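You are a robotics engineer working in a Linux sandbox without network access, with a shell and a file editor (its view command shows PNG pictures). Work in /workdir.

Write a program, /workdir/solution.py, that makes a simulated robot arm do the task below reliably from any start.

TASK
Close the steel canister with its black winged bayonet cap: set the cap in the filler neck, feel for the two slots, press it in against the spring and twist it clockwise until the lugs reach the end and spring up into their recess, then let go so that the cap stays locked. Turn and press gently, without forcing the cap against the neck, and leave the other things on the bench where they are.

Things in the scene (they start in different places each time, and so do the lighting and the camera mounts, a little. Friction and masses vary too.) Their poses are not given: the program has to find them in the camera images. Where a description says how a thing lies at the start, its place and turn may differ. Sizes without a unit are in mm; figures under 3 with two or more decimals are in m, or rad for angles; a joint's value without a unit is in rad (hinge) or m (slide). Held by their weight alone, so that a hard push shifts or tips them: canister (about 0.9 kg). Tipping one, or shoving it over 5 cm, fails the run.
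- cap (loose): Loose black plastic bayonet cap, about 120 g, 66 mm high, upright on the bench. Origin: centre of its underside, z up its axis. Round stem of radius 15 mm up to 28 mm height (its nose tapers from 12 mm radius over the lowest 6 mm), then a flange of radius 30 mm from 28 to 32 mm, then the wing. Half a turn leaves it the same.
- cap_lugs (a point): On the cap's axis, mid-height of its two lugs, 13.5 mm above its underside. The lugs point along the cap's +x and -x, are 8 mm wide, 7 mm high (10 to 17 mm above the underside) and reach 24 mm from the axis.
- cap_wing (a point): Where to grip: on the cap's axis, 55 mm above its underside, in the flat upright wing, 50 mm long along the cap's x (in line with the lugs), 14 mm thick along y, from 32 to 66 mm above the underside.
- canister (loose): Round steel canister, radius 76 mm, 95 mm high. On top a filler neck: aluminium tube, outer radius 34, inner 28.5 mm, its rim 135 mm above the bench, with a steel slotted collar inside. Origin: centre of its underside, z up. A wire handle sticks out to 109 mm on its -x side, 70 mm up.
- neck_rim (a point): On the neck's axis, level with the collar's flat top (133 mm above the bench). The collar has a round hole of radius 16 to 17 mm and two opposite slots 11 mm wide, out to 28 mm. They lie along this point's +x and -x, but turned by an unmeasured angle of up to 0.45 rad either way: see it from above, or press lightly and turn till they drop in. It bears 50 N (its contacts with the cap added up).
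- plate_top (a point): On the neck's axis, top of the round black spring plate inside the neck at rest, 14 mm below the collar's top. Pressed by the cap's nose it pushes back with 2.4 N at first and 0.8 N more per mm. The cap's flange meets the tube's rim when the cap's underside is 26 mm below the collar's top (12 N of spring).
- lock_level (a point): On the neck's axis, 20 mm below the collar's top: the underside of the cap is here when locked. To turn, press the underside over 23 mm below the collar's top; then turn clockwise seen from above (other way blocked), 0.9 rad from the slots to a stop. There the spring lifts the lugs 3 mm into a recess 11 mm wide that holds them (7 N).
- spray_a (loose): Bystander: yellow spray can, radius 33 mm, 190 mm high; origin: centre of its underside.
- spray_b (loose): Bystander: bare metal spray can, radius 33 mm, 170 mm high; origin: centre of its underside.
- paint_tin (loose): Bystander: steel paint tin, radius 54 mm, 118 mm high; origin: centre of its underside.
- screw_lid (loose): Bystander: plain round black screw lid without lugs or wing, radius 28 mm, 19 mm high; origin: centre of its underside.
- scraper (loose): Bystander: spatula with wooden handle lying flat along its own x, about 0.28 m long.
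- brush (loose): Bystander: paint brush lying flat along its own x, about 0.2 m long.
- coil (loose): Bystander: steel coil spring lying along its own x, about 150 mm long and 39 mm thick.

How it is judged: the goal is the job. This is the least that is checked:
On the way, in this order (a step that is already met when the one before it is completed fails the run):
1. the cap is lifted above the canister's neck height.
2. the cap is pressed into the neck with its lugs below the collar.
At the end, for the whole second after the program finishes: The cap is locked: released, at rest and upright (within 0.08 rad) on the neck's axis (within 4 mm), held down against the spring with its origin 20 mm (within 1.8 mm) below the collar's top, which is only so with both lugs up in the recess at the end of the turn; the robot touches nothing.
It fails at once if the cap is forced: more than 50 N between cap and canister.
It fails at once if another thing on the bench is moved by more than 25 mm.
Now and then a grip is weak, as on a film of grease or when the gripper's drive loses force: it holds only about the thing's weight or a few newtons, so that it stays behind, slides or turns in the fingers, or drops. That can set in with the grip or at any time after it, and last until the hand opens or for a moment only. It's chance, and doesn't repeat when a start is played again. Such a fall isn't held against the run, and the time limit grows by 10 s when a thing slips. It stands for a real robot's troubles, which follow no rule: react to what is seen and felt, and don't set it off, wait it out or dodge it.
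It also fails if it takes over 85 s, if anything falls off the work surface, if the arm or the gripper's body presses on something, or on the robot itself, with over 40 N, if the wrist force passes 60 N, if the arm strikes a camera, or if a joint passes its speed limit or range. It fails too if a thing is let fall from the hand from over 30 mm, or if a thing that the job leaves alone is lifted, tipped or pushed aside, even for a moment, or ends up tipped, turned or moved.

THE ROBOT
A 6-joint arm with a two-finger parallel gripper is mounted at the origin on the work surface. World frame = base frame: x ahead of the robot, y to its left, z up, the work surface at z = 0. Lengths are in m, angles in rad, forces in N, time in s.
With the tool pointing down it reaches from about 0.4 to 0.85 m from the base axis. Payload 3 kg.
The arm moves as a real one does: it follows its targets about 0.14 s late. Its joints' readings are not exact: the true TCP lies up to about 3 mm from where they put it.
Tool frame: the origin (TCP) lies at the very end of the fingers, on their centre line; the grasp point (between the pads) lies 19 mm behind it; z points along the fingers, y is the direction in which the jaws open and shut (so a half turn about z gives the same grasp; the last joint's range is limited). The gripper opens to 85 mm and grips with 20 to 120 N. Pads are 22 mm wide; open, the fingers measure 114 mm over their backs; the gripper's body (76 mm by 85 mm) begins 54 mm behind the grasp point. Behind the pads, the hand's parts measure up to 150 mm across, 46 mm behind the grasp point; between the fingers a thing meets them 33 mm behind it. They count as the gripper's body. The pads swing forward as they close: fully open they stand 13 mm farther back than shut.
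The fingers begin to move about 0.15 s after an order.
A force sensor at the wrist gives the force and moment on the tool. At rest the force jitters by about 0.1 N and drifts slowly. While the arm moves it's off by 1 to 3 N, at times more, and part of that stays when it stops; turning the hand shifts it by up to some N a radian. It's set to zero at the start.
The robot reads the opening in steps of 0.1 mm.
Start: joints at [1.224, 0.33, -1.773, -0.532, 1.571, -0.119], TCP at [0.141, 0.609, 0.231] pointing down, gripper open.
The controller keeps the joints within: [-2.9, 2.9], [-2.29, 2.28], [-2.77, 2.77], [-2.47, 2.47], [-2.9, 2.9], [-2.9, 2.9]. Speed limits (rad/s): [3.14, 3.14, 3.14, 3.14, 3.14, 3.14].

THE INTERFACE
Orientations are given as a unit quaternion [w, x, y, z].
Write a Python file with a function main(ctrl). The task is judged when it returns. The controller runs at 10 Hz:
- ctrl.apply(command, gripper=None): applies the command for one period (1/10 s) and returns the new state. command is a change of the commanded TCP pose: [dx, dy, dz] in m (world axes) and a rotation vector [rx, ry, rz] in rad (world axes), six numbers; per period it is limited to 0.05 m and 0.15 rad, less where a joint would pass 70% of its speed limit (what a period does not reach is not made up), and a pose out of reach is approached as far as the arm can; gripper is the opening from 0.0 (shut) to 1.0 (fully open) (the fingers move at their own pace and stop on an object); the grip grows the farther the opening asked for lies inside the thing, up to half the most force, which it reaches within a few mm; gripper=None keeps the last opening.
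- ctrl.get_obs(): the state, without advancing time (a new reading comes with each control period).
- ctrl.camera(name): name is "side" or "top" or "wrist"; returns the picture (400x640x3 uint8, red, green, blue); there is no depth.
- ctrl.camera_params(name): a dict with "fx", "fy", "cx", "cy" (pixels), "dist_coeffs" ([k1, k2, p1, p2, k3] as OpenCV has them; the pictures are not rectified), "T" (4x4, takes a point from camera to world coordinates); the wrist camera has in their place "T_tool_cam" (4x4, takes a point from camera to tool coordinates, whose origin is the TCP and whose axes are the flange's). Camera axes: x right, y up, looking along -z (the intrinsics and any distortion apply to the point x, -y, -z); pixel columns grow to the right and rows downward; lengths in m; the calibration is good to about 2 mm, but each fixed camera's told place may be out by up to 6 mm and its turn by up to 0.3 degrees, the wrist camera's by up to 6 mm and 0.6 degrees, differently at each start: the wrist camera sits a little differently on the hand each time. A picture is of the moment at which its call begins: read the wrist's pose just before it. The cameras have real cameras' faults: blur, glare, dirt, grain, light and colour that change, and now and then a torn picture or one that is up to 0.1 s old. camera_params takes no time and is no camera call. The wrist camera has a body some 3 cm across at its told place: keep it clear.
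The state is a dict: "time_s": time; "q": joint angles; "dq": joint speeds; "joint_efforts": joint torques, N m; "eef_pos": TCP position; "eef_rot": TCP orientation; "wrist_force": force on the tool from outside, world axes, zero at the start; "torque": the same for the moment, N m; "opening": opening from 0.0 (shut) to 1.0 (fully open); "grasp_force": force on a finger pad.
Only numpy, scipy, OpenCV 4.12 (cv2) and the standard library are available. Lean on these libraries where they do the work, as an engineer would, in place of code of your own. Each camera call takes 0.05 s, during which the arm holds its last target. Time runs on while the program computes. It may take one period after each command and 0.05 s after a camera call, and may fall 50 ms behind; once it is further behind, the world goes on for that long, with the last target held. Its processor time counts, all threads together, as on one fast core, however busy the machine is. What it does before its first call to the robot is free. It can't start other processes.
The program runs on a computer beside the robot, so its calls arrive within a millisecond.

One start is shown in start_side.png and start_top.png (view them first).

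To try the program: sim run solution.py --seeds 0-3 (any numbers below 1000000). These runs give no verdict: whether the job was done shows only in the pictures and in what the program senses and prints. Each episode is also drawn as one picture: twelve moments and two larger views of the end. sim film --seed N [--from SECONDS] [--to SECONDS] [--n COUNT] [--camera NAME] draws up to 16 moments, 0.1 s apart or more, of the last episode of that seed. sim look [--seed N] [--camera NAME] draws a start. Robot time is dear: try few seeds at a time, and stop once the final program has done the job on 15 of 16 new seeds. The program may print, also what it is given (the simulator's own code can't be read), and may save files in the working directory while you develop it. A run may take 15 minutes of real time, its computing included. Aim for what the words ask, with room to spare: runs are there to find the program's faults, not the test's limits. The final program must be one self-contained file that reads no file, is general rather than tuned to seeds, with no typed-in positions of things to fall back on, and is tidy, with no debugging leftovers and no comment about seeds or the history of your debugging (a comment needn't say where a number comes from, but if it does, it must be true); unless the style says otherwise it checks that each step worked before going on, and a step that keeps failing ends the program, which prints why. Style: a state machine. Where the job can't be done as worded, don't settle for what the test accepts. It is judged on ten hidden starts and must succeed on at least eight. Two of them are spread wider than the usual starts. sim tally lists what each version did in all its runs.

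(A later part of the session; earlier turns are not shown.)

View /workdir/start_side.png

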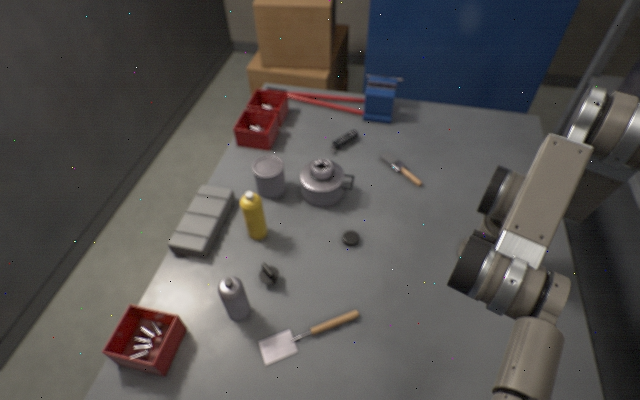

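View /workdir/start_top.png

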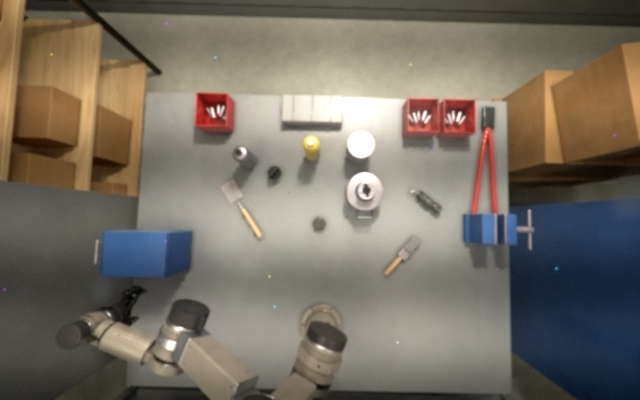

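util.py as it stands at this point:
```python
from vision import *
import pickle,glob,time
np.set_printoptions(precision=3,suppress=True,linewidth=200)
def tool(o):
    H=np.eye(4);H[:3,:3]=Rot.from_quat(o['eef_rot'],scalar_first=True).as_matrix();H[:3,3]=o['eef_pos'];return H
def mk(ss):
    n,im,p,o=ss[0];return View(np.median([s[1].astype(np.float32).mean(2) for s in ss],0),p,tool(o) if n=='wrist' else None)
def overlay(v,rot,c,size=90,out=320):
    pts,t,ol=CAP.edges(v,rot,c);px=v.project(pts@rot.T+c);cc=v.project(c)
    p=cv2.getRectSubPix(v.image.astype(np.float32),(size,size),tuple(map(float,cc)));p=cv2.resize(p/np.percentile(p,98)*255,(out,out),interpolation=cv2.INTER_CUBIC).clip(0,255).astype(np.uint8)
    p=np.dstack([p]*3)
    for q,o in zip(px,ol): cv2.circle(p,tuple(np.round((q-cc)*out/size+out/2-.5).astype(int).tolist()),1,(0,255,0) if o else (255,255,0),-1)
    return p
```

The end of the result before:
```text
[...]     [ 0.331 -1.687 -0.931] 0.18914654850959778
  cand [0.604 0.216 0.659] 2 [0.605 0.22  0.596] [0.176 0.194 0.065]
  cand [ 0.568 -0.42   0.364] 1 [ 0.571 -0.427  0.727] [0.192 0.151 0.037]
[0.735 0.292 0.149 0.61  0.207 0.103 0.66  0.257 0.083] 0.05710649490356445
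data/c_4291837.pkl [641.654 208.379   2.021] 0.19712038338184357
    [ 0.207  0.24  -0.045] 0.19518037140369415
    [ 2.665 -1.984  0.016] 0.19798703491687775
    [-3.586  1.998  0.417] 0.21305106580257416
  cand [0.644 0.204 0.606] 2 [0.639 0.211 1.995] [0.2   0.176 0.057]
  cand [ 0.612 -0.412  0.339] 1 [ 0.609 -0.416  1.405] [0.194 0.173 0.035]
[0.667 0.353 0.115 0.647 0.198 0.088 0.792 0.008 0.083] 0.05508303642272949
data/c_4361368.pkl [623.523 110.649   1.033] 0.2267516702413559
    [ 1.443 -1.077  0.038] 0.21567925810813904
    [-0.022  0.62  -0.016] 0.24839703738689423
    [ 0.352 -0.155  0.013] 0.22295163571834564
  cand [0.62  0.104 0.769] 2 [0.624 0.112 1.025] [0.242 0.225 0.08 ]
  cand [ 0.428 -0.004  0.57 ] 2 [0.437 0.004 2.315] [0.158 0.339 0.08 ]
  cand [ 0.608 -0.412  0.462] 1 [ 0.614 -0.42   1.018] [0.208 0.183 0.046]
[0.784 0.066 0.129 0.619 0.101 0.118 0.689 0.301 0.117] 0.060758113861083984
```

```bash
cd /workdir; cat > robot.py <<'E'


class StepFailed(Exception):
    pass


def tool_rotation(yaw, pitch):
    return Rot.from_euler("ZYX", [yaw, pitch, np.pi])


class Arm:
    """Moves the hand in poses (x, y, z, yaw, pitch); pitch turns it about the jaws' axis, 0 is straight down."""

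    def __init__(self, ctrl):
        self.ctrl, self.obs = ctrl, ctrl.get_obs()
        ahead = self.tool[:3, 0]
        self.target = np.r_[self.pos, np.arctan2(ahead[1], ahead[0]), 0.0]
        self.camera_offset = np.zeros(3)
        self.zero = np.zeros(6)

    @property
    def pos(self):
        return np.array(self.obs["eef_pos"])

    @property
    def tool(self):
        pose = np.eye(4)
        pose[:3, :3] = Rot.from_quat(self.obs["eef_rot"], scalar_first=True).as_matrix()
        pose[:3, 3] = self.pos
        return pose

    @property
    def yaw(self):
        ahead = self.tool[:3, 0]
        return self.target[3] + wrap(np.arctan2(ahead[1], ahead[0]) - self.target[3], 2 * np.pi)

    @property
    def wrench(self):
        return np.r_[self.obs["wrist_force"], self.obs["torque"]] - self.zero

    @property
    def gap(self):
        return self.obs["opening"] * FULL_GAP

    def step(self, target=None, gap=None):
        target = self.target if target is None else np.array(target, float)
        turn = tool_rotation(*target[3:]) * tool_rotation(*self.target[3:]).inv()
        self.obs = self.ctrl.apply(np.r_[target[:3] - self.target[:3], turn.as_rotvec()],
                                   None if gap is None else gap / FULL_GAP)
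        self.target = target

    def nudge(self, dx=0.0, dy=0.0, dz=0.0, dyaw=0.0):
        self.step(self.target + (dx, dy, dz, dyaw, 0.0))

    def wait(self, periods, gap=None):
        for _ in range(periods):
            self.step(gap=gap)

    def move(self, pos, yaw=None, pitch=0.0, speed=0.4, settle=3, gap=None, watch=None):
        start = self.target
        change = np.r_[pos, start[3] if yaw is None else yaw, pitch] - start
        cruise = max(np.linalg.norm(change[:3]) / speed, np.linalg.norm(change[3:]) / 1.35) * 10
        ramp = min(4, int(cruise) + 1)
        rates = np.convolve(np.ones(int(cruise) + 1), np.ones(ramp))
        for share in np.r_[np.cumsum(rates) / rates.sum(), np.ones(settle)]:
            self.step(start + share * change, gap)
            if watch:
                watch()

    def place(self, pos, yaw=None, **options):
        """Move, then take out what the arm lags behind its target at rest."""
        self.move(pos, yaw, **options)
        self.step(self.target + np.r_[np.clip(pos - self.pos, -2 * MM, 2 * MM), 0, 0])

    def tare(self):
        readings = []
        for _ in range(3):
            self.step()
            readings.append(self.wrench)
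        self.zero = self.zero + np.mean(readings[1:], 0)

    def look(self, name="wrist", frames=3):
        """A view from the median of several frames, which drops a torn one."""
        self.obs = self.ctrl.get_obs()
        tool = self.tool if name == "wrist" else None
        greys = [cv2.cvtColor(self.ctrl.camera(name), cv2.COLOR_RGB2GRAY) for _ in range(frames)]
        view = View(middle(greys), self.ctrl.camera_params(name), tool)
        if tool is not None:
            view.shift(self.camera_offset)
        return view

def middle(g):
    if len(g)==1: return np.float32(g[0])
    a,b,c=g
    return np.float32(np.maximum(np.minimum(a,b),np.minimum(np.maximum(a,b),c)))
def wrap(angle, period):
    return (angle + period / 2) % period - period / 2
FULL_GAP=85*MM
E
cat > exp1.py <<'E'
def main(ctrl):
    a=Arm(ctrl)
    S=[a.look('top'),a.look('side')]
    a.move(a.pos+(0,0,.1),settle=0)
    for y in (.2,-.15):
        a.move((.56,y,.33),0);S.append(a.look())
    neck=dark_spots(S,.13,.012,.02,.03,1)[0]
    V=[]
    for y in (-1.5,0,1.5):
        a.move([neck[0]-.02*np.cos(y),neck[1]-.02*np.sin(y),.2],y);V.append(a.look())
    m=[fit_rim(v,neck) for v in V]
    A=np.vstack([np.hstack([np.eye(3)[:,:2],-v.tool[:3,:3]]) for v in V]);b=np.concatenate([c-RIM_Z*UP for c,q in m])
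    x=np.linalg.lstsq(A,b)[0];neck=x[:2];a.camera_offset=x[2:]
    slot=wrap(np.median([wrap(slot_angle(v,c)[0],np.pi) for v,(c,q) in zip(V,m)]),np.pi)
    print(x,slot)
    for v in S[2:]:v.shift(x[2:])
    cap=max(dark_spots(S,.03,.024,.036,.046,2),key=lambda c:c[1])
    a.move([*a.pos[:2],.23],settle=0)
    a.move([cap[0],cap[1]-.17,.23],0.7);W=[a.look()]
    a.move([cap[0],cap[1],.23],0);W.append(a.look())
    p,q=fit_upright(CAP,W,cap,np.arange(0,np.pi,.1),.008);print(p,q)
    yaw=wrap(p[2],np.pi);d=np.array([np.cos(yaw),np.sin(yaw)])
    a.move([*p[:2]-.02*d,.22],yaw,settle=0,gap=.06)
    a.move([*p[:2]-.02*d,.10],yaw);v=a.look()
    p,q=fit_upright(CAP,[v],p,[yaw],.004);print(p,q);yaw=p[2]
    a.move([*p[:2],.08],yaw,gap=.028)
    a.place([*p[:2],.039],yaw,speed=.1);a.tare();mark('feel')
    while a.wrench[2]<5 and a.pos[2]>.026: a.nudge(dz=-.0003)
    a.wait(3);mark('touch');z=a.pos[2]
    for i in range(5):a.nudge(dz=.0003)
    a.wait(8,gap=0);a.look();z=a.pos[2];mark('lift')
    a.move([*p[:2],.06],speed=.1);a.look()
    a.move([*p[:2],.235],settle=0)
    a.move([*neck,.235],slot+.0,settle=0)
    a.place([*neck,z+.133+.008],speed=.2);a.look();a.tare();mark('insert')
    while a.wrench[2]<20 and a.pos[2]>z+.133-.03: a.nudge(dz=-.0008 if a.pos[2]>z+.133-.021 else -.0003)
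    a.wait(3);mark('bottom');a.look()
    for i in range(6):a.nudge(dz=.0003)
    a.wait(3);mark('turn')
    for i in range(50):
        a.nudge(dyaw=-.04 if i<18 else -.015)
        if a.wrench[5]>.25:break
    a.wait(3);mark('rise')
    a.nudge(dyaw=.04)
    for i in range(12):a.nudge(dz=.0005)
    a.wait(3);a.look();a.wait(8,gap=.05)
    a.move(a.pos+(0,0,.06));a.look()
    print(z)
E
cat > devwrap.py <<'E'


import pickle as _pk, traceback as _tb
_marks=[];_log=[];_shots=[]
def mark(s): _marks.append((len(_log),s))
class _Rec:
    def __init__(s,c): s.c=c;s.cum=np.zeros(6)
    def apply(s,cmd,g=None):
        o=s.c.apply(cmd,g);s.cum=s.cum+cmd;_log.append((s.cum,g,o));return o
    def get_obs(s): return s.c.get_obs()
    def camera_params(s,n): return s.c.camera_params(n)
    def camera(s,n):
        o=s.c.get_obs();im=s.c.camera(n);_shots.append((n,im,s.c.camera_params(n),o));return im
_main=main
def main(ctrl):
    np.set_printoptions(precision=4,suppress=True,linewidth=200)
    try: _main(_Rec(ctrl))
    except Exception: print(_tb.format_exc())
    k=int(ctrl.camera_params('top')['T'][0,3]*1e7)
    _pk.dump((_shots,_log,_marks),open(f'data/r_{k}.pkl','wb'));print('log',k)
E
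cat > show.py <<'E'
from util import *
import sys
s,l,m=pickle.load(open(f'data/r_{sys.argv[1]}.pkl','rb'));m=dict(m)
t0=float(sys.argv[2]);t1=float(sys.argv[3]);k=int(sys.argv[4]) if len(sys.argv)>4 else 1
for i,(c,g,o) in enumerate(l):
    if not t0<=o['time_s']<=t1: continue
    if i in m: print('--',m[i])
    if i%k: continue
    T=tool(o)
    print('%.1f'%o['time_s'],'cz %.1f'%(c[2]*1e3+230.8),'p %.1f %.1f %.2f'%tuple(o['eef_pos']*1e3),'cy %.3f y %.3f'%(c[5]+1.343,np.arctan2(T[1,0],T[0,0])),'F %.1f %.1f %.1f'%tuple(o['wrist_force']),'T %.2f %.2f %.3f'%tuple(o['torque']),'g %.1f %.0f'%(o['opening']*85,o['grasp_force']))
E
cat vision.py robot.py exp1.py devwrap.py > p3.py; sim run p3.py --seeds 0-1
```

```text
seed 0: ran (41.97 s, 0.37 s of it while the program computed)
  peaks (forces smoothed over 0.04 s; joint_speed as a share of its limit): {'wrist_N': 38.6, 'joint_speed': 0.57}
  printed:
    [ 0.5508 -0.1077  0.0034 -0.0003 -0.0002] -0.29159265358979347
    [0.6409 0.2084 2.067 ] 0.189462810754776
    [ 0.6416  0.2079 -1.0714] 0.17560894787311554
    0.030855582265210076
    log 4291837
seed 1: ran (41.23 s, 0.33 s of it while the program computed)
  peaks (forces smoothed over 0.04 s; joint_speed as a share of its limit): {'wrist_N': 48.49, 'joint_speed': 0.56}
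  printed:
    [ 0.4306 -0.0996  0.0022  0.0052 -0.0006] 0.3700000000000001
    [0.5866 0.2597 2.7128] 0.1780400574207306
    [ 0.5853  0.2623 -0.4302] 0.1710648387670517
    0.030952957400837023
    log 4116777
seed 0 drawn, picture: /workdir/pics/film_13_0.png
seed 1 drawn, picture: /workdir/pics/film_13_1.png
2 run
```

```bash
cd /workdir; python3 show.py 4291837 21.5 41; python3 -c "
from util import *
r=[]
for k in (4291837,4116777):
    s,l,m=pickle.load(open(f'data/r_{k}.pkl','rb'))
    for i in range(-21,0,3):
        p=np.median([x[1] for x in s[i:][:3]],0)[100:400,140:420];r.append((p/np.percentile(p,98)).clip(0,1)**.7*255)
cv2.imwrite('m.png',np.vstack([np.hstack(r[:7]),np.hstack(r[7:])])[...,::-1].astype(np.uint8))"
```

View /workdir/m.png

```text
21.6 cz 30.9 p 640.9 207.3 30.62 cy -1.071 y -1.072 F -0.7 -3.9 30.7 T -0.48 0.40 -0.022 g 22.4 16
21.7 cz 30.9 p 641.2 207.5 30.94 cy -1.071 y -1.072 F -2.2 -3.5 38.1 T -0.30 0.70 0.024 g 13.3 68
21.8 cz 30.9 p 641.2 207.5 30.95 cy -1.071 y -1.072 F -2.2 -3.4 38.3 T -0.27 0.67 0.033 g 13.3 68
21.9 cz 30.9 p 641.2 207.5 30.95 cy -1.071 y -1.072 F 0.7 -2.8 34.2 T -0.10 0.06 0.045 g 13.2 75
22.0 cz 30.9 p 641.1 207.5 30.89 cy -1.071 y -1.072 F 2.0 -2.3 26.8 T 0.02 -0.25 0.023 g 13.8 23
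22.1 cz 30.9 p 641.1 207.5 30.85 cy -1.071 y -1.072 F 2.3 -2.1 26.2 T 0.05 -0.32 0.012 g 14.0 16
22.2 cz 30.9 p 641.1 207.5 30.86 cy -1.071 y -1.072 F 2.2 -2.1 26.2 T 0.06 -0.29 0.023 g 14.0 16
-- lift
22.4 cz 34.1 p 641.1 207.5 30.84 cy -1.071 y -1.072 F 2.2 -2.1 26.2 T 0.05 -0.31 0.024 g 14.0 16
22.5 cz 40.6 p 640.8 207.4 31.15 cy -1.071 y -1.072 F 0.5 -2.7 -1.4 T -0.11 -0.03 -0.035 g 13.2 70
22.6 cz 50.3 p 639.9 207.2 34.96 cy -1.071 y -1.072 F -0.4 -3.2 -1.7 T -0.10 0.00 -0.038 g 13.2 70
22.7 cz 56.8 p 640.0 207.2 43.84 cy -1.071 y -1.072 F 0.6 -3.2 -1.1 T -0.11 -0.03 -0.031 g 13.2 70
22.8 cz 60.0 p 640.0 207.3 51.57 cy -1.071 y -1.072 F 0.8 -2.5 -1.1 T -0.09 -0.01 -0.024 g 13.2 70
22.9 cz 60.0 p 640.0 207.3 56.26 cy -1.071 y -1.072 F 0.2 -3.0 -0.8 T -0.12 -0.01 -0.040 g 13.2 70
23.0 cz 60.0 p 640.9 207.5 58.88 cy -1.071 y -1.072 F 0.2 -3.1 -0.9 T -0.11 -0.03 -0.035 g 13.2 70
23.1 cz 60.0 p 641.2 207.5 59.65 cy -1.071 y -1.072 F 0.4 -3.3 -1.2 T -0.12 -0.01 -0.038 g 13.2 70
23.4 cz 68.8 p 641.5 207.6 61.19 cy -1.071 y -1.072 F 0.5 -2.8 -1.8 T -0.11 -0.00 -0.023 g 13.2 70
23.5 cz 86.3 p 641.5 207.5 67.87 cy -1.071 y -1.072 F 0.3 -3.8 -2.3 T -0.12 -0.02 -0.036 g 13.2 70
23.6 cz 112.5 p 641.7 207.6 82.68 cy -1.071 y -1.072 F 1.3 -3.1 -2.4 T -0.12 -0.00 -0.034 g 13.2 70
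23.7 cz 147.5 p 642.1 207.7 105.78 cy -1.071 y -1.072 F -1.5 -2.6 -2.7 T -0.11 -0.03 -0.024 g 13.2 70
23.8 cz 182.5 p 642.6 207.8 136.62 cy -1.071 y -1.072 F 0.1 -1.8 -0.5 T -0.12 -0.02 -0.035 g 13.2 70
23.9 cz 208.8 p 643.0 207.9 169.80 cy -1.071 y -1.072 F 0.5 -2.9 -0.5 T -0.10 -0.02 -0.044 g 13.2 70
24.0 cz 226.3 p 642.9 207.9 198.22 cy -1.071 y -1.072 F 1.2 -3.7 -0.5 T -0.11 -0.01 -0.047 g 13.2 70
24.1 cz 235.0 p 642.6 207.8 218.73 cy -1.071 y -1.072 F -0.2 -2.4 -1.2 T -0.10 -0.02 -0.037 g 13.2 70
24.2 cz 235.0 p 641.5 207.6 230.54 cy -1.050 y -1.069 F 0.7 -3.0 -0.0 T -0.11 -0.04 -0.026 g 13.2 70
24.3 cz 235.0 p 640.7 204.4 237.76 cy -1.006 y -1.046 F 2.0 -1.9 0.8 T -0.00 -0.10 -0.022 g 13.2 70
24.4 cz 235.0 p 635.7 190.1 238.43 cy -0.941 y -1.008 F 0.2 -1.9 -0.6 T -0.03 -0.04 -0.022 g 13.2 70
24.5 cz 235.0 p 628.9 166.8 237.96 cy -0.855 y -0.951 F 0.2 -2.7 -0.5 T -0.01 -0.03 -0.016 g 13.2 70
24.6 cz 235.0 p 620.7 135.7 238.24 cy -0.768 y -0.875 F 1.6 -2.4 0.0 T -0.07 -0.04 -0.023 g 13.2 70
24.7 cz 235.0 p 611.4 101.5 238.29 cy -0.681 y -0.791 F -0.1 -1.8 -1.0 T -0.08 -0.02 -0.039 g 13.2 70
24.8 cz 235.0 p 601.8 66.6 238.35 cy -0.595 y -0.706 F -0.1 -3.3 -1.6 T -0.09 -0.02 -0.025 g 13.2 70
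24.9 cz 235.0 p 592.0 31.4 238.33 cy -0.508 y -0.619 F 0.8 -2.1 -1.5 T -0.07 -0.04 -0.037 g 13.2 70
25.0 cz 235.0 p 582.2 -3.7 238.33 cy -0.422 y -0.533 F 0.1 -2.0 -1.2 T -0.08 -0.05 -0.016 g 13.2 70
25.1 cz 235.0 p 572.5 -38.0 238.32 cy -0.357 y -0.450 F 1.8 -4.1 -1.7 T -0.25 -0.00 -0.012 g 13.2 70
25.2 cz 235.0 p 564.3 -66.3 238.32 cy -0.313 y -0.380 F 1.0 -3.6 -1.0 T -0.14 -0.04 -0.005 g 13.2 70
25.3 cz 235.0 p 558.3 -86.7 238.27 cy -0.292 y -0.330 F 1.2 -4.1 -1.1 T -0.15 -0.00 -0.023 g 13.2 70
25.4 cz 231.1 p 554.8 -98.6 237.83 cy -0.292 y -0.301 F 0.9 -3.1 -0.3 T -0.14 -0.02 -0.007 g 13.2 70
25.5 cz 223.2 p 553.3 -103.4 236.41 cy -0.292 y -0.291 F 1.4 -2.1 -1.2 T -0.10 -0.03 -0.022 g 13.2 70
25.6 cz 211.4 p 552.8 -105.4 230.81 cy -0.292 y -0.289 F 1.7 -2.4 -0.9 T -0.08 -0.03 -0.020 g 13.2 70
25.7 cz 195.6 p 552.3 -106.2 219.27 cy -0.292 y -0.289 F 0.5 -2.0 -0.5 T -0.07 -0.03 -0.028 g 13.2 70
25.8 cz 183.7 p 552.3 -106.5 205.67 cy -0.292 y -0.289 F 1.3 -1.7 -0.4 T -0.06 -0.03 -0.028 g 13.2 70
25.9 cz 175.8 p 552.3 -106.5 193.29 cy -0.292 y -0.289 F 1.6 -2.2 -1.5 T -0.05 -0.04 -0.021 g 13.2 70
26.0 cz 171.9 p 552.2 -106.6 184.09 cy -0.292 y -0.289 F 1.2 -2.1 -0.9 T -0.07 -0.05 -0.007 g 13.2 70
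26.1 cz 171.9 p 551.8 -106.8 177.64 cy -0.292 y -0.290 F 1.1 -2.3 -1.1 T -0.07 -0.04 -0.021 g 13.2 70
26.2 cz 171.9 p 551.5 -107.1 174.71 cy -0.292 y -0.291 F 1.3 -2.2 -1.7 T -0.08 -0.04 -0.015 g 13.2 70
26.3 cz 171.9 p 551.3 -107.3 173.60 cy -0.292 y -0.291 F 1.2 -2.1 -1.4 T -0.07 -0.04 -0.028 g 13.2 70
26.4 cz 170.2 p 551.1 -107.5 172.87 cy -0.292 y -0.291 F 1.2 -2.4 -1.1 T -0.07 -0.05 -0.026 g 13.2 70
26.6 cz 170.2 p 550.5 -107.9 170.85 cy -0.292 y -0.292 F 1.1 -2.1 -1.2 T -0.07 -0.04 -0.024 g 13.2 70
26.7 cz 170.2 p 550.5 -108.0 170.75 cy -0.292 y -0.292 F 1.2 -2.2 -1.2 T -0.08 -0.03 -0.022 g 13.2 70
26.8 cz 170.2 p 550.5 -108.0 170.74 cy -0.292 y -0.292 F 1.2 -2.2 -1.2 T -0.07 -0.04 -0.023 g 13.2 70
-- insert
26.9 cz 169.4 p 550.5 -108.0 170.57 cy -0.292 y -0.292 F 1.2 -2.1 -1.2 T -0.08 -0.03 -0.020 g 13.2 70
27.0 cz 168.6 p 550.5 -108.0 170.07 cy -0.292 y -0.292 F 1.3 -2.3 -1.0 T -0.07 -0.04 -0.022 g 13.2 70
27.1 cz 167.8 p 550.5 -108.0 169.31 cy -0.292 y -0.292 F 1.5 -1.9 -1.4 T -0.08 -0.05 -0.018 g 13.2 70
27.2 cz 167.0 p 550.4 -108.0 168.50 cy -0.292 y -0.292 F 1.3 -1.9 -1.2 T -0.06 -0.04 -0.018 g 13.2 70
27.3 cz 166.2 p 550.4 -107.9 167.70 cy -0.292 y -0.292 F 1.5 -1.9 -1.4 T -0.08 -0.04 -0.023 g 13.2 70
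27.4 cz 165.4 p 550.5 -108.0 166.93 cy -0.292 y -0.292 F 1.4 -2.0 -1.0 T -0.07 -0.06 -0.030 g 13.2 70
27.5 cz 164.6 p 550.5 -107.9 166.13 cy -0.292 y -0.292 F 1.5 -1.7 -0.9 T -0.07 -0.05 -0.024 g 13.2 70
27.6 cz 163.8 p 550.5 -108.0 165.34 cy -0.292 y -0.292 F 1.2 -1.8 -1.0 T -0.07 -0.04 -0.021 g 13.2 70
27.7 cz 163.0 p 550.5 -108.0 164.51 cy -0.292 y -0.292 F 1.2 -1.9 -1.3 T -0.06 -0.04 -0.028 g 13.2 70
27.8 cz 162.2 p 550.5 -108.0 163.71 cy -0.292 y -0.292 F 1.2 -2.0 -1.1 T -0.07 -0.04 -0.022 g 13.2 70
27.9 cz 161.4 p 550.5 -107.9 162.93 cy -0.292 y -0.292 F 1.3 -2.1 -1.1 T -0.07 -0.04 -0.022 g 13.2 70
28.0 cz 160.6 p 550.5 -108.0 162.11 cy -0.292 y -0.292 F 1.2 -1.9 -1.1 T -0.08 -0.03 -0.015 g 13.2 70
28.1 cz 159.8 p 550.5 -108.0 161.32 cy -0.292 y -0.292 F 1.1 -1.9 -1.0 T -0.08 -0.04 -0.024 g 13.2 70
28.2 cz 159.0 p 550.5 -108.0 160.50 cy -0.292 y -0.292 F 1.0 -1.8 -1.2 T -0.07 -0.04 -0.009 g 13.2 70
28.3 cz 158.2 p 550.5 -108.0 159.72 cy -0.292 y -0.292 F 1.1 -1.9 -1.1 T -0.07 -0.04 -0.030 g 13.2 70
28.4 cz 157.4 p 550.5 -108.0 158.90 cy -0.292 y -0.292 F 1.1 -2.0 -0.8 T -0.07 -0.05 -0.027 g 13.2 70
28.5 cz 156.6 p 550.5 -108.0 158.15 cy -0.292 y -0.292 F 1.3 -2.3 -1.2 T -0.09 -0.05 -0.014 g 13.2 70
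28.6 cz 155.8 p 550.5 -108.0 157.31 cy -0.292 y -0.292 F 1.5 -2.0 -1.3 T -0.08 -0.04 -0.025 g 13.2 70
28.7 cz 155.0 p 550.5 -107.9 156.50 cy -0.292 y -0.292 F 1.6 -1.7 -1.1 T -0.07 -0.06 -0.030 g 13.2 70
28.8 cz 154.2 p 550.5 -108.0 155.73 cy -0.292 y -0.292 F 1.3 -2.0 -1.3 T -0.07 -0.05 -0.024 g 13.2 70
28.9 cz 153.4 p 550.4 -108.0 154.90 cy -0.292 y -0.292 F 1.3 -2.0 -1.1 T -0.08 -0.06 -0.016 g 13.2 70
29.0 cz 152.6 p 550.5 -107.9 154.11 cy -0.292 y -0.292 F 1.5 -1.9 -0.8 T -0.06 -0.05 -0.012 g 13.2 70
29.1 cz 151.8 p 550.4 -107.9 153.31 cy -0.292 y -0.292 F 1.5 -2.1 -1.0 T -0.07 -0.05 -0.023 g 13.2 70
29.2 cz 151.0 p 550.4 -107.9 152.51 cy -0.292 y -0.292 F 1.4 -2.3 -1.2 T -0.09 -0.05 -0.018 g 13.2 70
29.3 cz 150.2 p 550.5 -108.0 151.73 cy -0.292 y -0.292 F 1.3 -2.1 -1.0 T -0.06 -0.05 -0.014 g 13.2 70
29.4 cz 149.4 p 550.5 -107.9 150.91 cy -0.292 y -0.292 F 1.4 -2.1 -0.9 T -0.07 -0.05 -0.028 g 13.2 70
29.5 cz 148.6 p 550.5 -108.0 150.22 cy -0.292 y -0.292 F -0.3 -1.2 1.2 T 0.03 0.30 -0.016 g 13.2 71
29.6 cz 147.8 p 550.5 -108.0 149.46 cy -0.292 y -0.292 F -0.7 -1.1 1.4 T 0.05 0.36 -0.015 g 13.2 71
29.7 cz 147.0 p 550.5 -108.0 148.66 cy -0.292 y -0.292 F -0.6 -1.3 2.1 T 0.07 0.40 -0.009 g 13.2 71
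29.8 cz 146.2 p 550.5 -108.0 147.84 cy -0.292 y -0.292 F -1.0 -0.7 3.0 T 0.11 0.47 -0.024 g 13.2 71
29.9 cz 145.4 p 550.5 -108.0 147.06 cy -0.292 y -0.292 F -1.2 -0.8 3.6 T 0.13 0.52 -0.014 g 13.2 71
30.0 cz 144.6 p 550.5 -108.0 146.26 cy -0.292 y -0.292 F -1.4 -1.0 4.2 T 0.15 0.56 -0.019 g 13.2 71
30.1 cz 143.8 p 550.6 -108.0 145.48 cy -0.292 y -0.292 F -1.6 -1.1 5.2 T 0.14 0.63 -0.027 g 13.2 71
30.2 cz 143.0 p 550.5 -108.0 144.65 cy -0.292 y -0.292 F -1.9 -1.0 5.7 T 0.18 0.70 -0.008 g 13.2 71
30.3 cz 142.2 p 550.5 -108.0 143.87 cy -0.292 y -0.292 F -2.3 -0.7 6.3 T 0.20 0.80 -0.028 g 13.2 72
30.4 cz 141.4 p 550.6 -108.0 143.12 cy -0.292 y -0.292 F -2.5 -0.7 6.8 T 0.24 0.90 -0.032 g 13.2 72
30.5 cz 140.6 p 550.6 -108.0 142.35 cy -0.292 y -0.292 F -3.1 -0.6 7.5 T 0.27 1.02 -0.020 g 13.2 72
30.6 cz 140.3 p 550.6 -108.0 141.64 cy -0.292 y -0.292 F -3.6 -0.4 8.1 T 0.30 1.10 -0.029 g 13.2 72
30.7 cz 140.0 p 550.6 -108.0 141.17 cy -0.292 y -0.292 F -4.1 -0.1 8.4 T 0.31 1.16 -0.017 g 13.2 72
30.8 cz 139.7 p 550.6 -108.0 140.86 cy -0.292 y -0.292 F -4.2 -0.2 8.9 T 0.34 1.22 -0.020 g 13.2 72
30.9 cz 139.4 p 550.6 -108.0 140.52 cy -0.292 y -0.292 F -4.4 -0.2 9.1 T 0.35 1.25 -0.034 g 13.2 72
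31.0 cz 139.1 p 550.6 -108.0 140.24 cy -0.292 y -0.292 F -4.6 -0.1 9.3 T 0.36 1.30 -0.027 g 13.2 72
31.1 cz 138.8 p 550.6 -108.0 139.97 cy -0.292 y -0.292 F -4.8 -0.2 9.4 T 0.39 1.34 -0.024 g 13.2 72
31.2 cz 138.5 p 550.6 -108.0 139.67 cy -0.292 y -0.292 F -3.9 -0.3 9.6 T 0.32 1.17 -0.019 g 13.2 72
31.3 cz 138.2 p 550.7 -108.0 139.50 cy -0.292 y -0.292 F -3.9 -0.2 9.8 T 0.34 1.19 -0.034 g 13.2 72
31.4 cz 137.9 p 550.7 -108.0 139.20 cy -0.292 y -0.292 F -4.1 -0.2 10.0 T 0.36 1.25 -0.020 g 13.2 72
31.5 cz 137.6 p 550.7 -108.1 138.91 cy -0.292 y -0.292 F -4.5 -0.1 10.3 T 0.36 1.27 -0.021 g 13.2 72
31.6 cz 137.3 p 550.7 -108.0 138.59 cy -0.292 y -0.292 F -4.7 -0.1 10.6 T 0.39 1.31 -0.024 g 13.2 72
31.7 cz 137.0 p 550.8 -108.1 138.42 cy -0.292 y -0.292 F -4.4 0.1 12.0 T 0.38 1.30 0.003 g 13.2 73
31.8 cz 136.7 p 551.0 -108.2 138.40 cy -0.292 y -0.292 F -5.0 0.4 14.5 T 0.41 1.50 -0.018 g 13.2 73
31.9 cz 136.4 p 551.3 -108.2 138.40 cy -0.292 y -0.292 F -5.6 0.6 16.8 T 0.43 1.66 -0.015 g 13.2 74
32.0 cz 136.1 p 551.5 -108.3 138.37 cy -0.292 y -0.292 F -6.1 0.7 19.4 T 0.48 1.85 -0.011 g 13.2 75
32.1 cz 136.1 p 551.6 -108.3 138.33 cy -0.292 y -0.292 F -6.6 0.8 21.1 T 0.50 1.99 -0.017 g 13.2 75
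32.2 cz 136.1 p 551.7 -108.4 138.33 cy -0.292 y -0.292 F -6.7 0.8 21.6 T 0.53 2.04 -0.018 g 13.2 75
32.3 cz 136.1 p 551.7 -108.4 138.36 cy -0.292 y -0.292 F -6.8 0.8 21.7 T 0.52 2.06 -0.001 g 13.2 75
-- bottom
32.6 cz 136.4 p 551.7 -108.4 138.34 cy -0.292 y -0.292 F -6.9 0.9 21.8 T 0.54 2.07 -0.013 g 13.2 75
32.7 cz 136.7 p 551.7 -108.4 138.33 cy -0.292 y -0.292 F -6.7 0.8 21.7 T 0.52 2.06 -0.005 g 13.2 75
32.8 cz 137.0 p 551.7 -108.4 138.36 cy -0.292 y -0.292 F -6.7 0.8 21.7 T 0.55 2.07 -0.019 g 13.2 75
32.9 cz 137.3 p 551.7 -108.4 138.34 cy -0.292 y -0.292 F -6.7 0.8 21.9 T 0.53 2.07 -0.015 g 13.2 75
33.0 cz 137.6 p 551.7 -108.4 138.35 cy -0.292 y -0.292 F -6.8 0.8 21.8 T 0.54 2.08 -0.017 g 13.2 75
33.1 cz 137.9 p 551.7 -108.4 138.38 cy -0.292 y -0.292 F -6.8 0.8 21.8 T 0.53 2.07 -0.010 g 13.2 75
33.2 cz 137.9 p 551.7 -108.4 138.37 cy -0.292 y -0.292 F -6.8 0.8 21.8 T 0.52 2.07 -0.020 g 13.2 75
33.3 cz 137.9 p 551.7 -108.4 138.36 cy -0.292 y -0.292 F -6.8 0.7 21.8 T 0.54 2.08 -0.003 g 13.2 75
33.4 cz 137.9 p 551.7 -108.4 138.35 cy -0.292 y -0.292 F -6.8 0.7 21.8 T 0.53 2.07 -0.014 g 13.2 75
-- turn
33.5 cz 137.9 p 551.7 -108.4 138.35 cy -0.332 y -0.292 F -6.9 0.7 21.9 T 0.51 2.06 -0.005 g 13.2 75
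33.6 cz 137.9 p 551.7 -108.4 138.39 cy -0.372 y -0.316 F 0.1 -2.8 20.3 T -0.18 0.52 0.101 g 13.2 75
33.7 cz 137.9 p 551.8 -108.4 138.41 cy -0.412 y -0.352 F 1.2 -3.5 20.5 T -0.31 0.27 0.106 g 13.2 75
33.8 cz 137.9 p 551.8 -108.4 138.39 cy -0.452 y -0.391 F 1.6 -3.6 20.0 T -0.31 0.26 0.097 g 13.2 75
33.9 cz 137.9 p 551.8 -108.4 138.43 cy -0.492 y -0.430 F 1.2 -3.7 20.5 T -0.32 0.29 0.095 g 13.2 75
34.0 cz 137.9 p 551.8 -108.4 138.43 cy -0.532 y -0.470 F 0.8 -3.7 20.2 T -0.34 0.26 0.102 g 13.2 75
34.1 cz 137.9 p 551.8 -108.4 138.41 cy -0.572 y -0.510 F 1.0 -3.7 20.0 T -0.33 0.30 0.096 g 13.2 75
34.2 cz 137.9 p 551.8 -108.4 138.40 cy -0.612 y -0.550 F 0.6 -3.9 20.1 T -0.32 0.29 0.099 g 13.2 75
34.3 cz 137.9 p 551.8 -108.4 138.41 cy -0.652 y -0.590 F 0.9 -4.1 20.1 T -0.32 0.28 0.091 g 13.2 75
34.4 cz 137.9 p 551.8 -108.4 138.42 cy -0.692 y -0.630 F 1.0 -4.1 20.4 T -0.32 0.27 0.092 g 13.2 75
34.5 cz 137.9 p 551.8 -108.4 138.39 cy -0.732 y -0.670 F 0.8 -3.8 20.1 T -0.33 0.29 0.099 g 13.2 75
34.6 cz 137.9 p 551.8 -108.4 138.39 cy -0.772 y -0.710 F 0.1 -3.8 20.4 T -0.33 0.30 0.081 g 13.2 75
34.7 cz 137.9 p 551.8 -108.4 138.40 cy -0.812 y -0.750 F 0.7 -3.6 20.8 T -0.30 0.31 0.086 g 13.2 75
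34.8 cz 137.9 p 551.8 -108.4 138.41 cy -0.852 y -0.790 F 0.8 -3.8 20.2 T -0.33 0.31 0.097 g 13.2 75
34.9 cz 137.9 p 551.8 -108.4 138.40 cy -0.892 y -0.830 F 0.4 -3.3 20.1 T -0.32 0.32 0.097 g 13.2 75
35.0 cz 137.9 p 551.8 -108.4 138.41 cy -0.932 y -0.870 F 0.4 -4.4 19.9 T -0.31 0.31 0.108 g 13.2 75
35.1 cz 137.9 p 551.8 -108.4 138.40 cy -0.972 y -0.910 F 0.4 -4.3 19.7 T -0.32 0.33 0.079 g 13.2 75
35.2 cz 137.9 p 551.8 -108.4 138.39 cy -1.012 y -0.950 F 0.2 -4.3 20.1 T -0.32 0.35 0.089 g 13.2 75
35.3 cz 137.9 p 551.8 -108.4 138.40 cy -1.027 y -0.987 F 0.0 -4.6 20.3 T -0.31 0.34 0.100 g 13.2 75
35.4 cz 137.9 p 551.8 -108.4 138.40 cy -1.042 y -1.010 F 0.4 -4.2 20.4 T -0.33 0.33 0.084 g 13.2 75
35.5 cz 137.9 p 551.8 -108.4 138.44 cy -1.057 y -1.028 F -0.2 -4.6 20.2 T -0.31 0.34 0.093 g 13.2 75
35.6 cz 137.9 p 551.8 -108.4 138.38 cy -1.072 y -1.044 F 0.2 -4.7 20.1 T -0.31 0.35 0.092 g 13.2 75
35.7 cz 137.9 p 551.8 -108.4 138.42 cy -1.087 y -1.059 F 0.2 -4.3 20.1 T -0.30 0.34 0.083 g 13.2 75
35.8 cz 137.9 p 551.7 -108.4 138.38 cy -1.102 y -1.074 F 0.1 -4.4 19.9 T -0.31 0.34 0.080 g 13.2 75
35.9 cz 137.9 p 551.8 -108.4 138.41 cy -1.117 y -1.089 F -0.2 -4.1 20.1 T -0.29 0.36 0.088 g 13.2 75
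36.0 cz 137.9 p 551.8 -108.4 138.43 cy -1.132 y -1.104 F 0.0 -4.3 20.3 T -0.30 0.34 0.085 g 13.2 75
36.1 cz 137.9 p 551.8 -108.4 138.41 cy -1.147 y -1.119 F 0.3 -4.0 20.4 T -0.30 0.34 0.081 g 13.2 75
36.2 cz 137.9 p 551.8 -108.4 138.42 cy -1.162 y -1.134 F 0.1 -4.2 20.1 T -0.31 0.33 0.089 g 13.2 75
36.3 cz 137.9 p 551.8 -108.4 138.44 cy -1.177 y -1.149 F -0.3 -4.3 19.9 T -0.29 0.34 0.092 g 13.2 75
36.4 cz 137.9 p 551.8 -108.4 138.39 cy -1.192 y -1.164 F -0.4 -4.5 19.9 T -0.29 0.36 0.087 g 13.2 75
36.5 cz 137.9 p 551.8 -108.4 138.41 cy -1.207 y -1.179 F -0.2 -4.2 19.9 T -0.29 0.35 0.092 g 13.2 75
36.6 cz 137.9 p 551.8 -108.4 138.41 cy -1.222 y -1.194 F -0.2 -4.1 20.1 T -0.30 0.35 0.085 g 13.2 75
36.7 cz 137.9 p 551.8 -108.4 138.42 cy -1.237 y -1.209 F -0.4 -4.3 19.8 T -0.28 0.37 0.086 g 13.2 75
36.8 cz 137.9 p 551.8 -108.4 138.42 cy -1.252 y -1.224 F -0.4 -4.3 20.0 T -0.30 0.36 0.075 g 13.2 75
36.9 cz 137.9 p 551.8 -108.4 138.40 cy -1.267 y -1.239 F -0.3 -4.4 20.0 T -0.28 0.36 0.101 g 13.2 75
37.0 cz 137.9 p 551.8 -108.4 138.42 cy -1.282 y -1.254 F -0.0 -4.2 19.8 T -0.29 0.32 0.107 g 13.2 75
37.1 cz 137.9 p 551.8 -108.4 138.41 cy -1.297 y -1.269 F 3.1 -4.6 18.7 T -0.31 -0.33 0.296 g 13.2 75
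37.2 cz 137.9 p 551.8 -108.4 138.41 cy -1.297 y -1.281 F 0.2 -3.4 19.9 T -0.08 0.25 0.366 g 13.2 75
37.3 cz 137.9 p 551.8 -108.4 138.41 cy -1.297 y -1.287 F 0.3 -3.5 20.1 T -0.09 0.25 0.349 g 13.2 75
37.4 cz 137.9 p 551.8 -108.4 138.43 cy -1.297 y -1.288 F 0.3 -3.5 20.0 T -0.10 0.23 0.393 g 13.2 75
-- rise
37.5 cz 137.9 p 551.8 -108.4 138.39 cy -1.257 y -1.288 F 0.3 -3.5 19.9 T -0.09 0.25 0.377 g 13.2 75
37.6 cz 138.4 p 551.8 -108.4 138.39 cy -1.257 y -1.270 F 0.4 -2.7 19.3 T 0.05 0.21 -0.124 g 13.2 75
37.7 cz 138.9 p 551.8 -108.4 138.41 cy -1.257 y -1.261 F 0.5 -2.6 19.7 T 0.07 0.17 -0.149 g 13.2 75
37.8 cz 139.4 p 551.8 -108.4 138.40 cy -1.257 y -1.258 F 0.3 -2.6 19.6 T 0.09 0.16 -0.161 g 13.2 75
37.9 cz 139.9 p 551.8 -108.4 138.39 cy -1.257 y -1.257 F 0.4 -2.4 19.7 T 0.10 0.17 -0.174 g 13.2 75
38.0 cz 140.4 p 551.7 -108.4 138.45 cy -1.257 y -1.257 F 6.7 -4.6 18.1 T -0.36 -1.22 -0.089 g 13.2 74
38.1 cz 140.9 p 551.3 -108.3 138.50 cy -1.257 y -1.257 F 6.8 -5.2 14.9 T -0.56 -1.40 -0.070 g 13.2 74
38.2 cz 141.4 p 550.9 -108.1 138.50 cy -1.257 y -1.257 F 6.1 -5.3 12.2 T -0.55 -1.30 -0.078 g 13.2 73
38.3 cz 141.9 p 550.6 -108.0 138.55 cy -1.257 y -1.257 F 6.0 -5.3 10.3 T -0.56 -1.26 -0.064 g 13.2 73
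38.4 cz 142.4 p 550.4 -107.9 138.77 cy -1.257 y -1.257 F 6.1 -5.4 10.4 T -0.54 -1.25 -0.066 g 13.2 73
38.5 cz 142.9 p 550.1 -107.8 139.02 cy -1.257 y -1.257 F 5.9 -5.3 10.1 T -0.53 -1.27 -0.064 g 13.2 73
38.6 cz 143.4 p 549.9 -107.8 139.32 cy -1.257 y -1.257 F 5.8 -5.0 9.9 T -0.54 -1.25 -0.052 g 13.2 72
38.7 cz 143.9 p 549.7 -107.7 139.59 cy -1.257 y -1.257 F 5.7 -5.0 9.3 T -0.52 -1.23 -0.044 g 13.2 72
38.8 cz 143.9 p 549.5 -107.6 139.82 cy -1.257 y -1.257 F 5.8 -5.1 9.3 T -0.53 -1.24 -0.060 g 13.2 72
38.9 cz 143.9 p 549.4 -107.6 139.92 cy -1.257 y -1.257 F 5.7 -5.0 9.2 T -0.53 -1.23 -0.060 g 13.2 72
39.0 cz 143.9 p 549.4 -107.6 139.95 cy -1.257 y -1.257 F 5.8 -5.0 9.1 T -0.53 -1.22 -0.047 g 13.2 72
39.2 cz 143.9 p 549.4 -107.6 139.93 cy -1.257 y -1.257 F 5.7 -5.0 9.2 T -0.53 -1.23 -0.063 g 13.2 72
39.3 cz 143.9 p 549.2 -107.5 139.75 cy -1.257 y -1.257 F 0.0 -3.7 9.3 T -0.21 0.02 -0.020 g 19.0 5
39.4 cz 143.9 p 549.1 -107.5 139.64 cy -1.257 y -1.257 F -0.1 -3.1 8.5 T -0.13 0.05 -0.035 g 33.8 4
39.5 cz 143.9 p 549.1 -107.5 139.65 cy -1.257 y -1.257 F -0.1 -3.0 7.1 T -0.12 0.04 -0.030 g 48.5 4
39.6 cz 143.9 p 549.1 -107.5 139.68 cy -1.257 y -1.257 F 0.1 -3.1 6.9 T -0.12 0.05 -0.033 g 49.9 3
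39.7 cz 143.9 p 549.1 -107.5 139.68 cy -1.257 y -1.257 F -0.0 -3.0 6.7 T -0.11 0.05 -0.027 g 49.9 3
39.8 cz 143.9 p 549.1 -107.5 139.62 cy -1.257 y -1.257 F 0.1 -3.0 6.8 T -0.13 0.04 -0.037 g 49.9 3
39.9 cz 143.9 p 549.1 -107.5 139.66 cy -1.257 y -1.257 F 0.1 -3.0 6.7 T -0.13 0.05 -0.034 g 49.9 3
40.0 cz 157.8 p 548.4 -107.2 140.54 cy -1.257 y -1.257 F 4.8 -2.6 4.3 T -0.03 -1.10 -0.065 g 50.0 3
40.1 cz 185.7 p 546.8 -106.7 149.21 cy -1.257 y -1.257 F -0.3 -3.3 -1.8 T -0.11 0.01 -0.039 g 50.0 0
40.2 cz 199.7 p 547.2 -106.9 169.19 cy -1.257 y -1.257 F -0.1 -3.2 0.9 T -0.12 -0.02 -0.039 g 50.0 0
40.3 cz 199.7 p 547.3 -106.9 185.15 cy -1.257 y -1.257 F 0.2 -2.7 0.8 T -0.12 -0.01 -0.037 g 50.0 0
40.4 cz 199.7 p 547.3 -106.9 191.95 cy -1.257 y -1.257 F 0.1 -3.2 0.3 T -0.11 -0.02 -0.028 g 50.0 0
40.5 cz 199.7 p 547.8 -107.1 195.57 cy -1.257 y -1.257 F 0.4 -3.3 0.4 T -0.11 -0.01 -0.033 g 50.0 0
```

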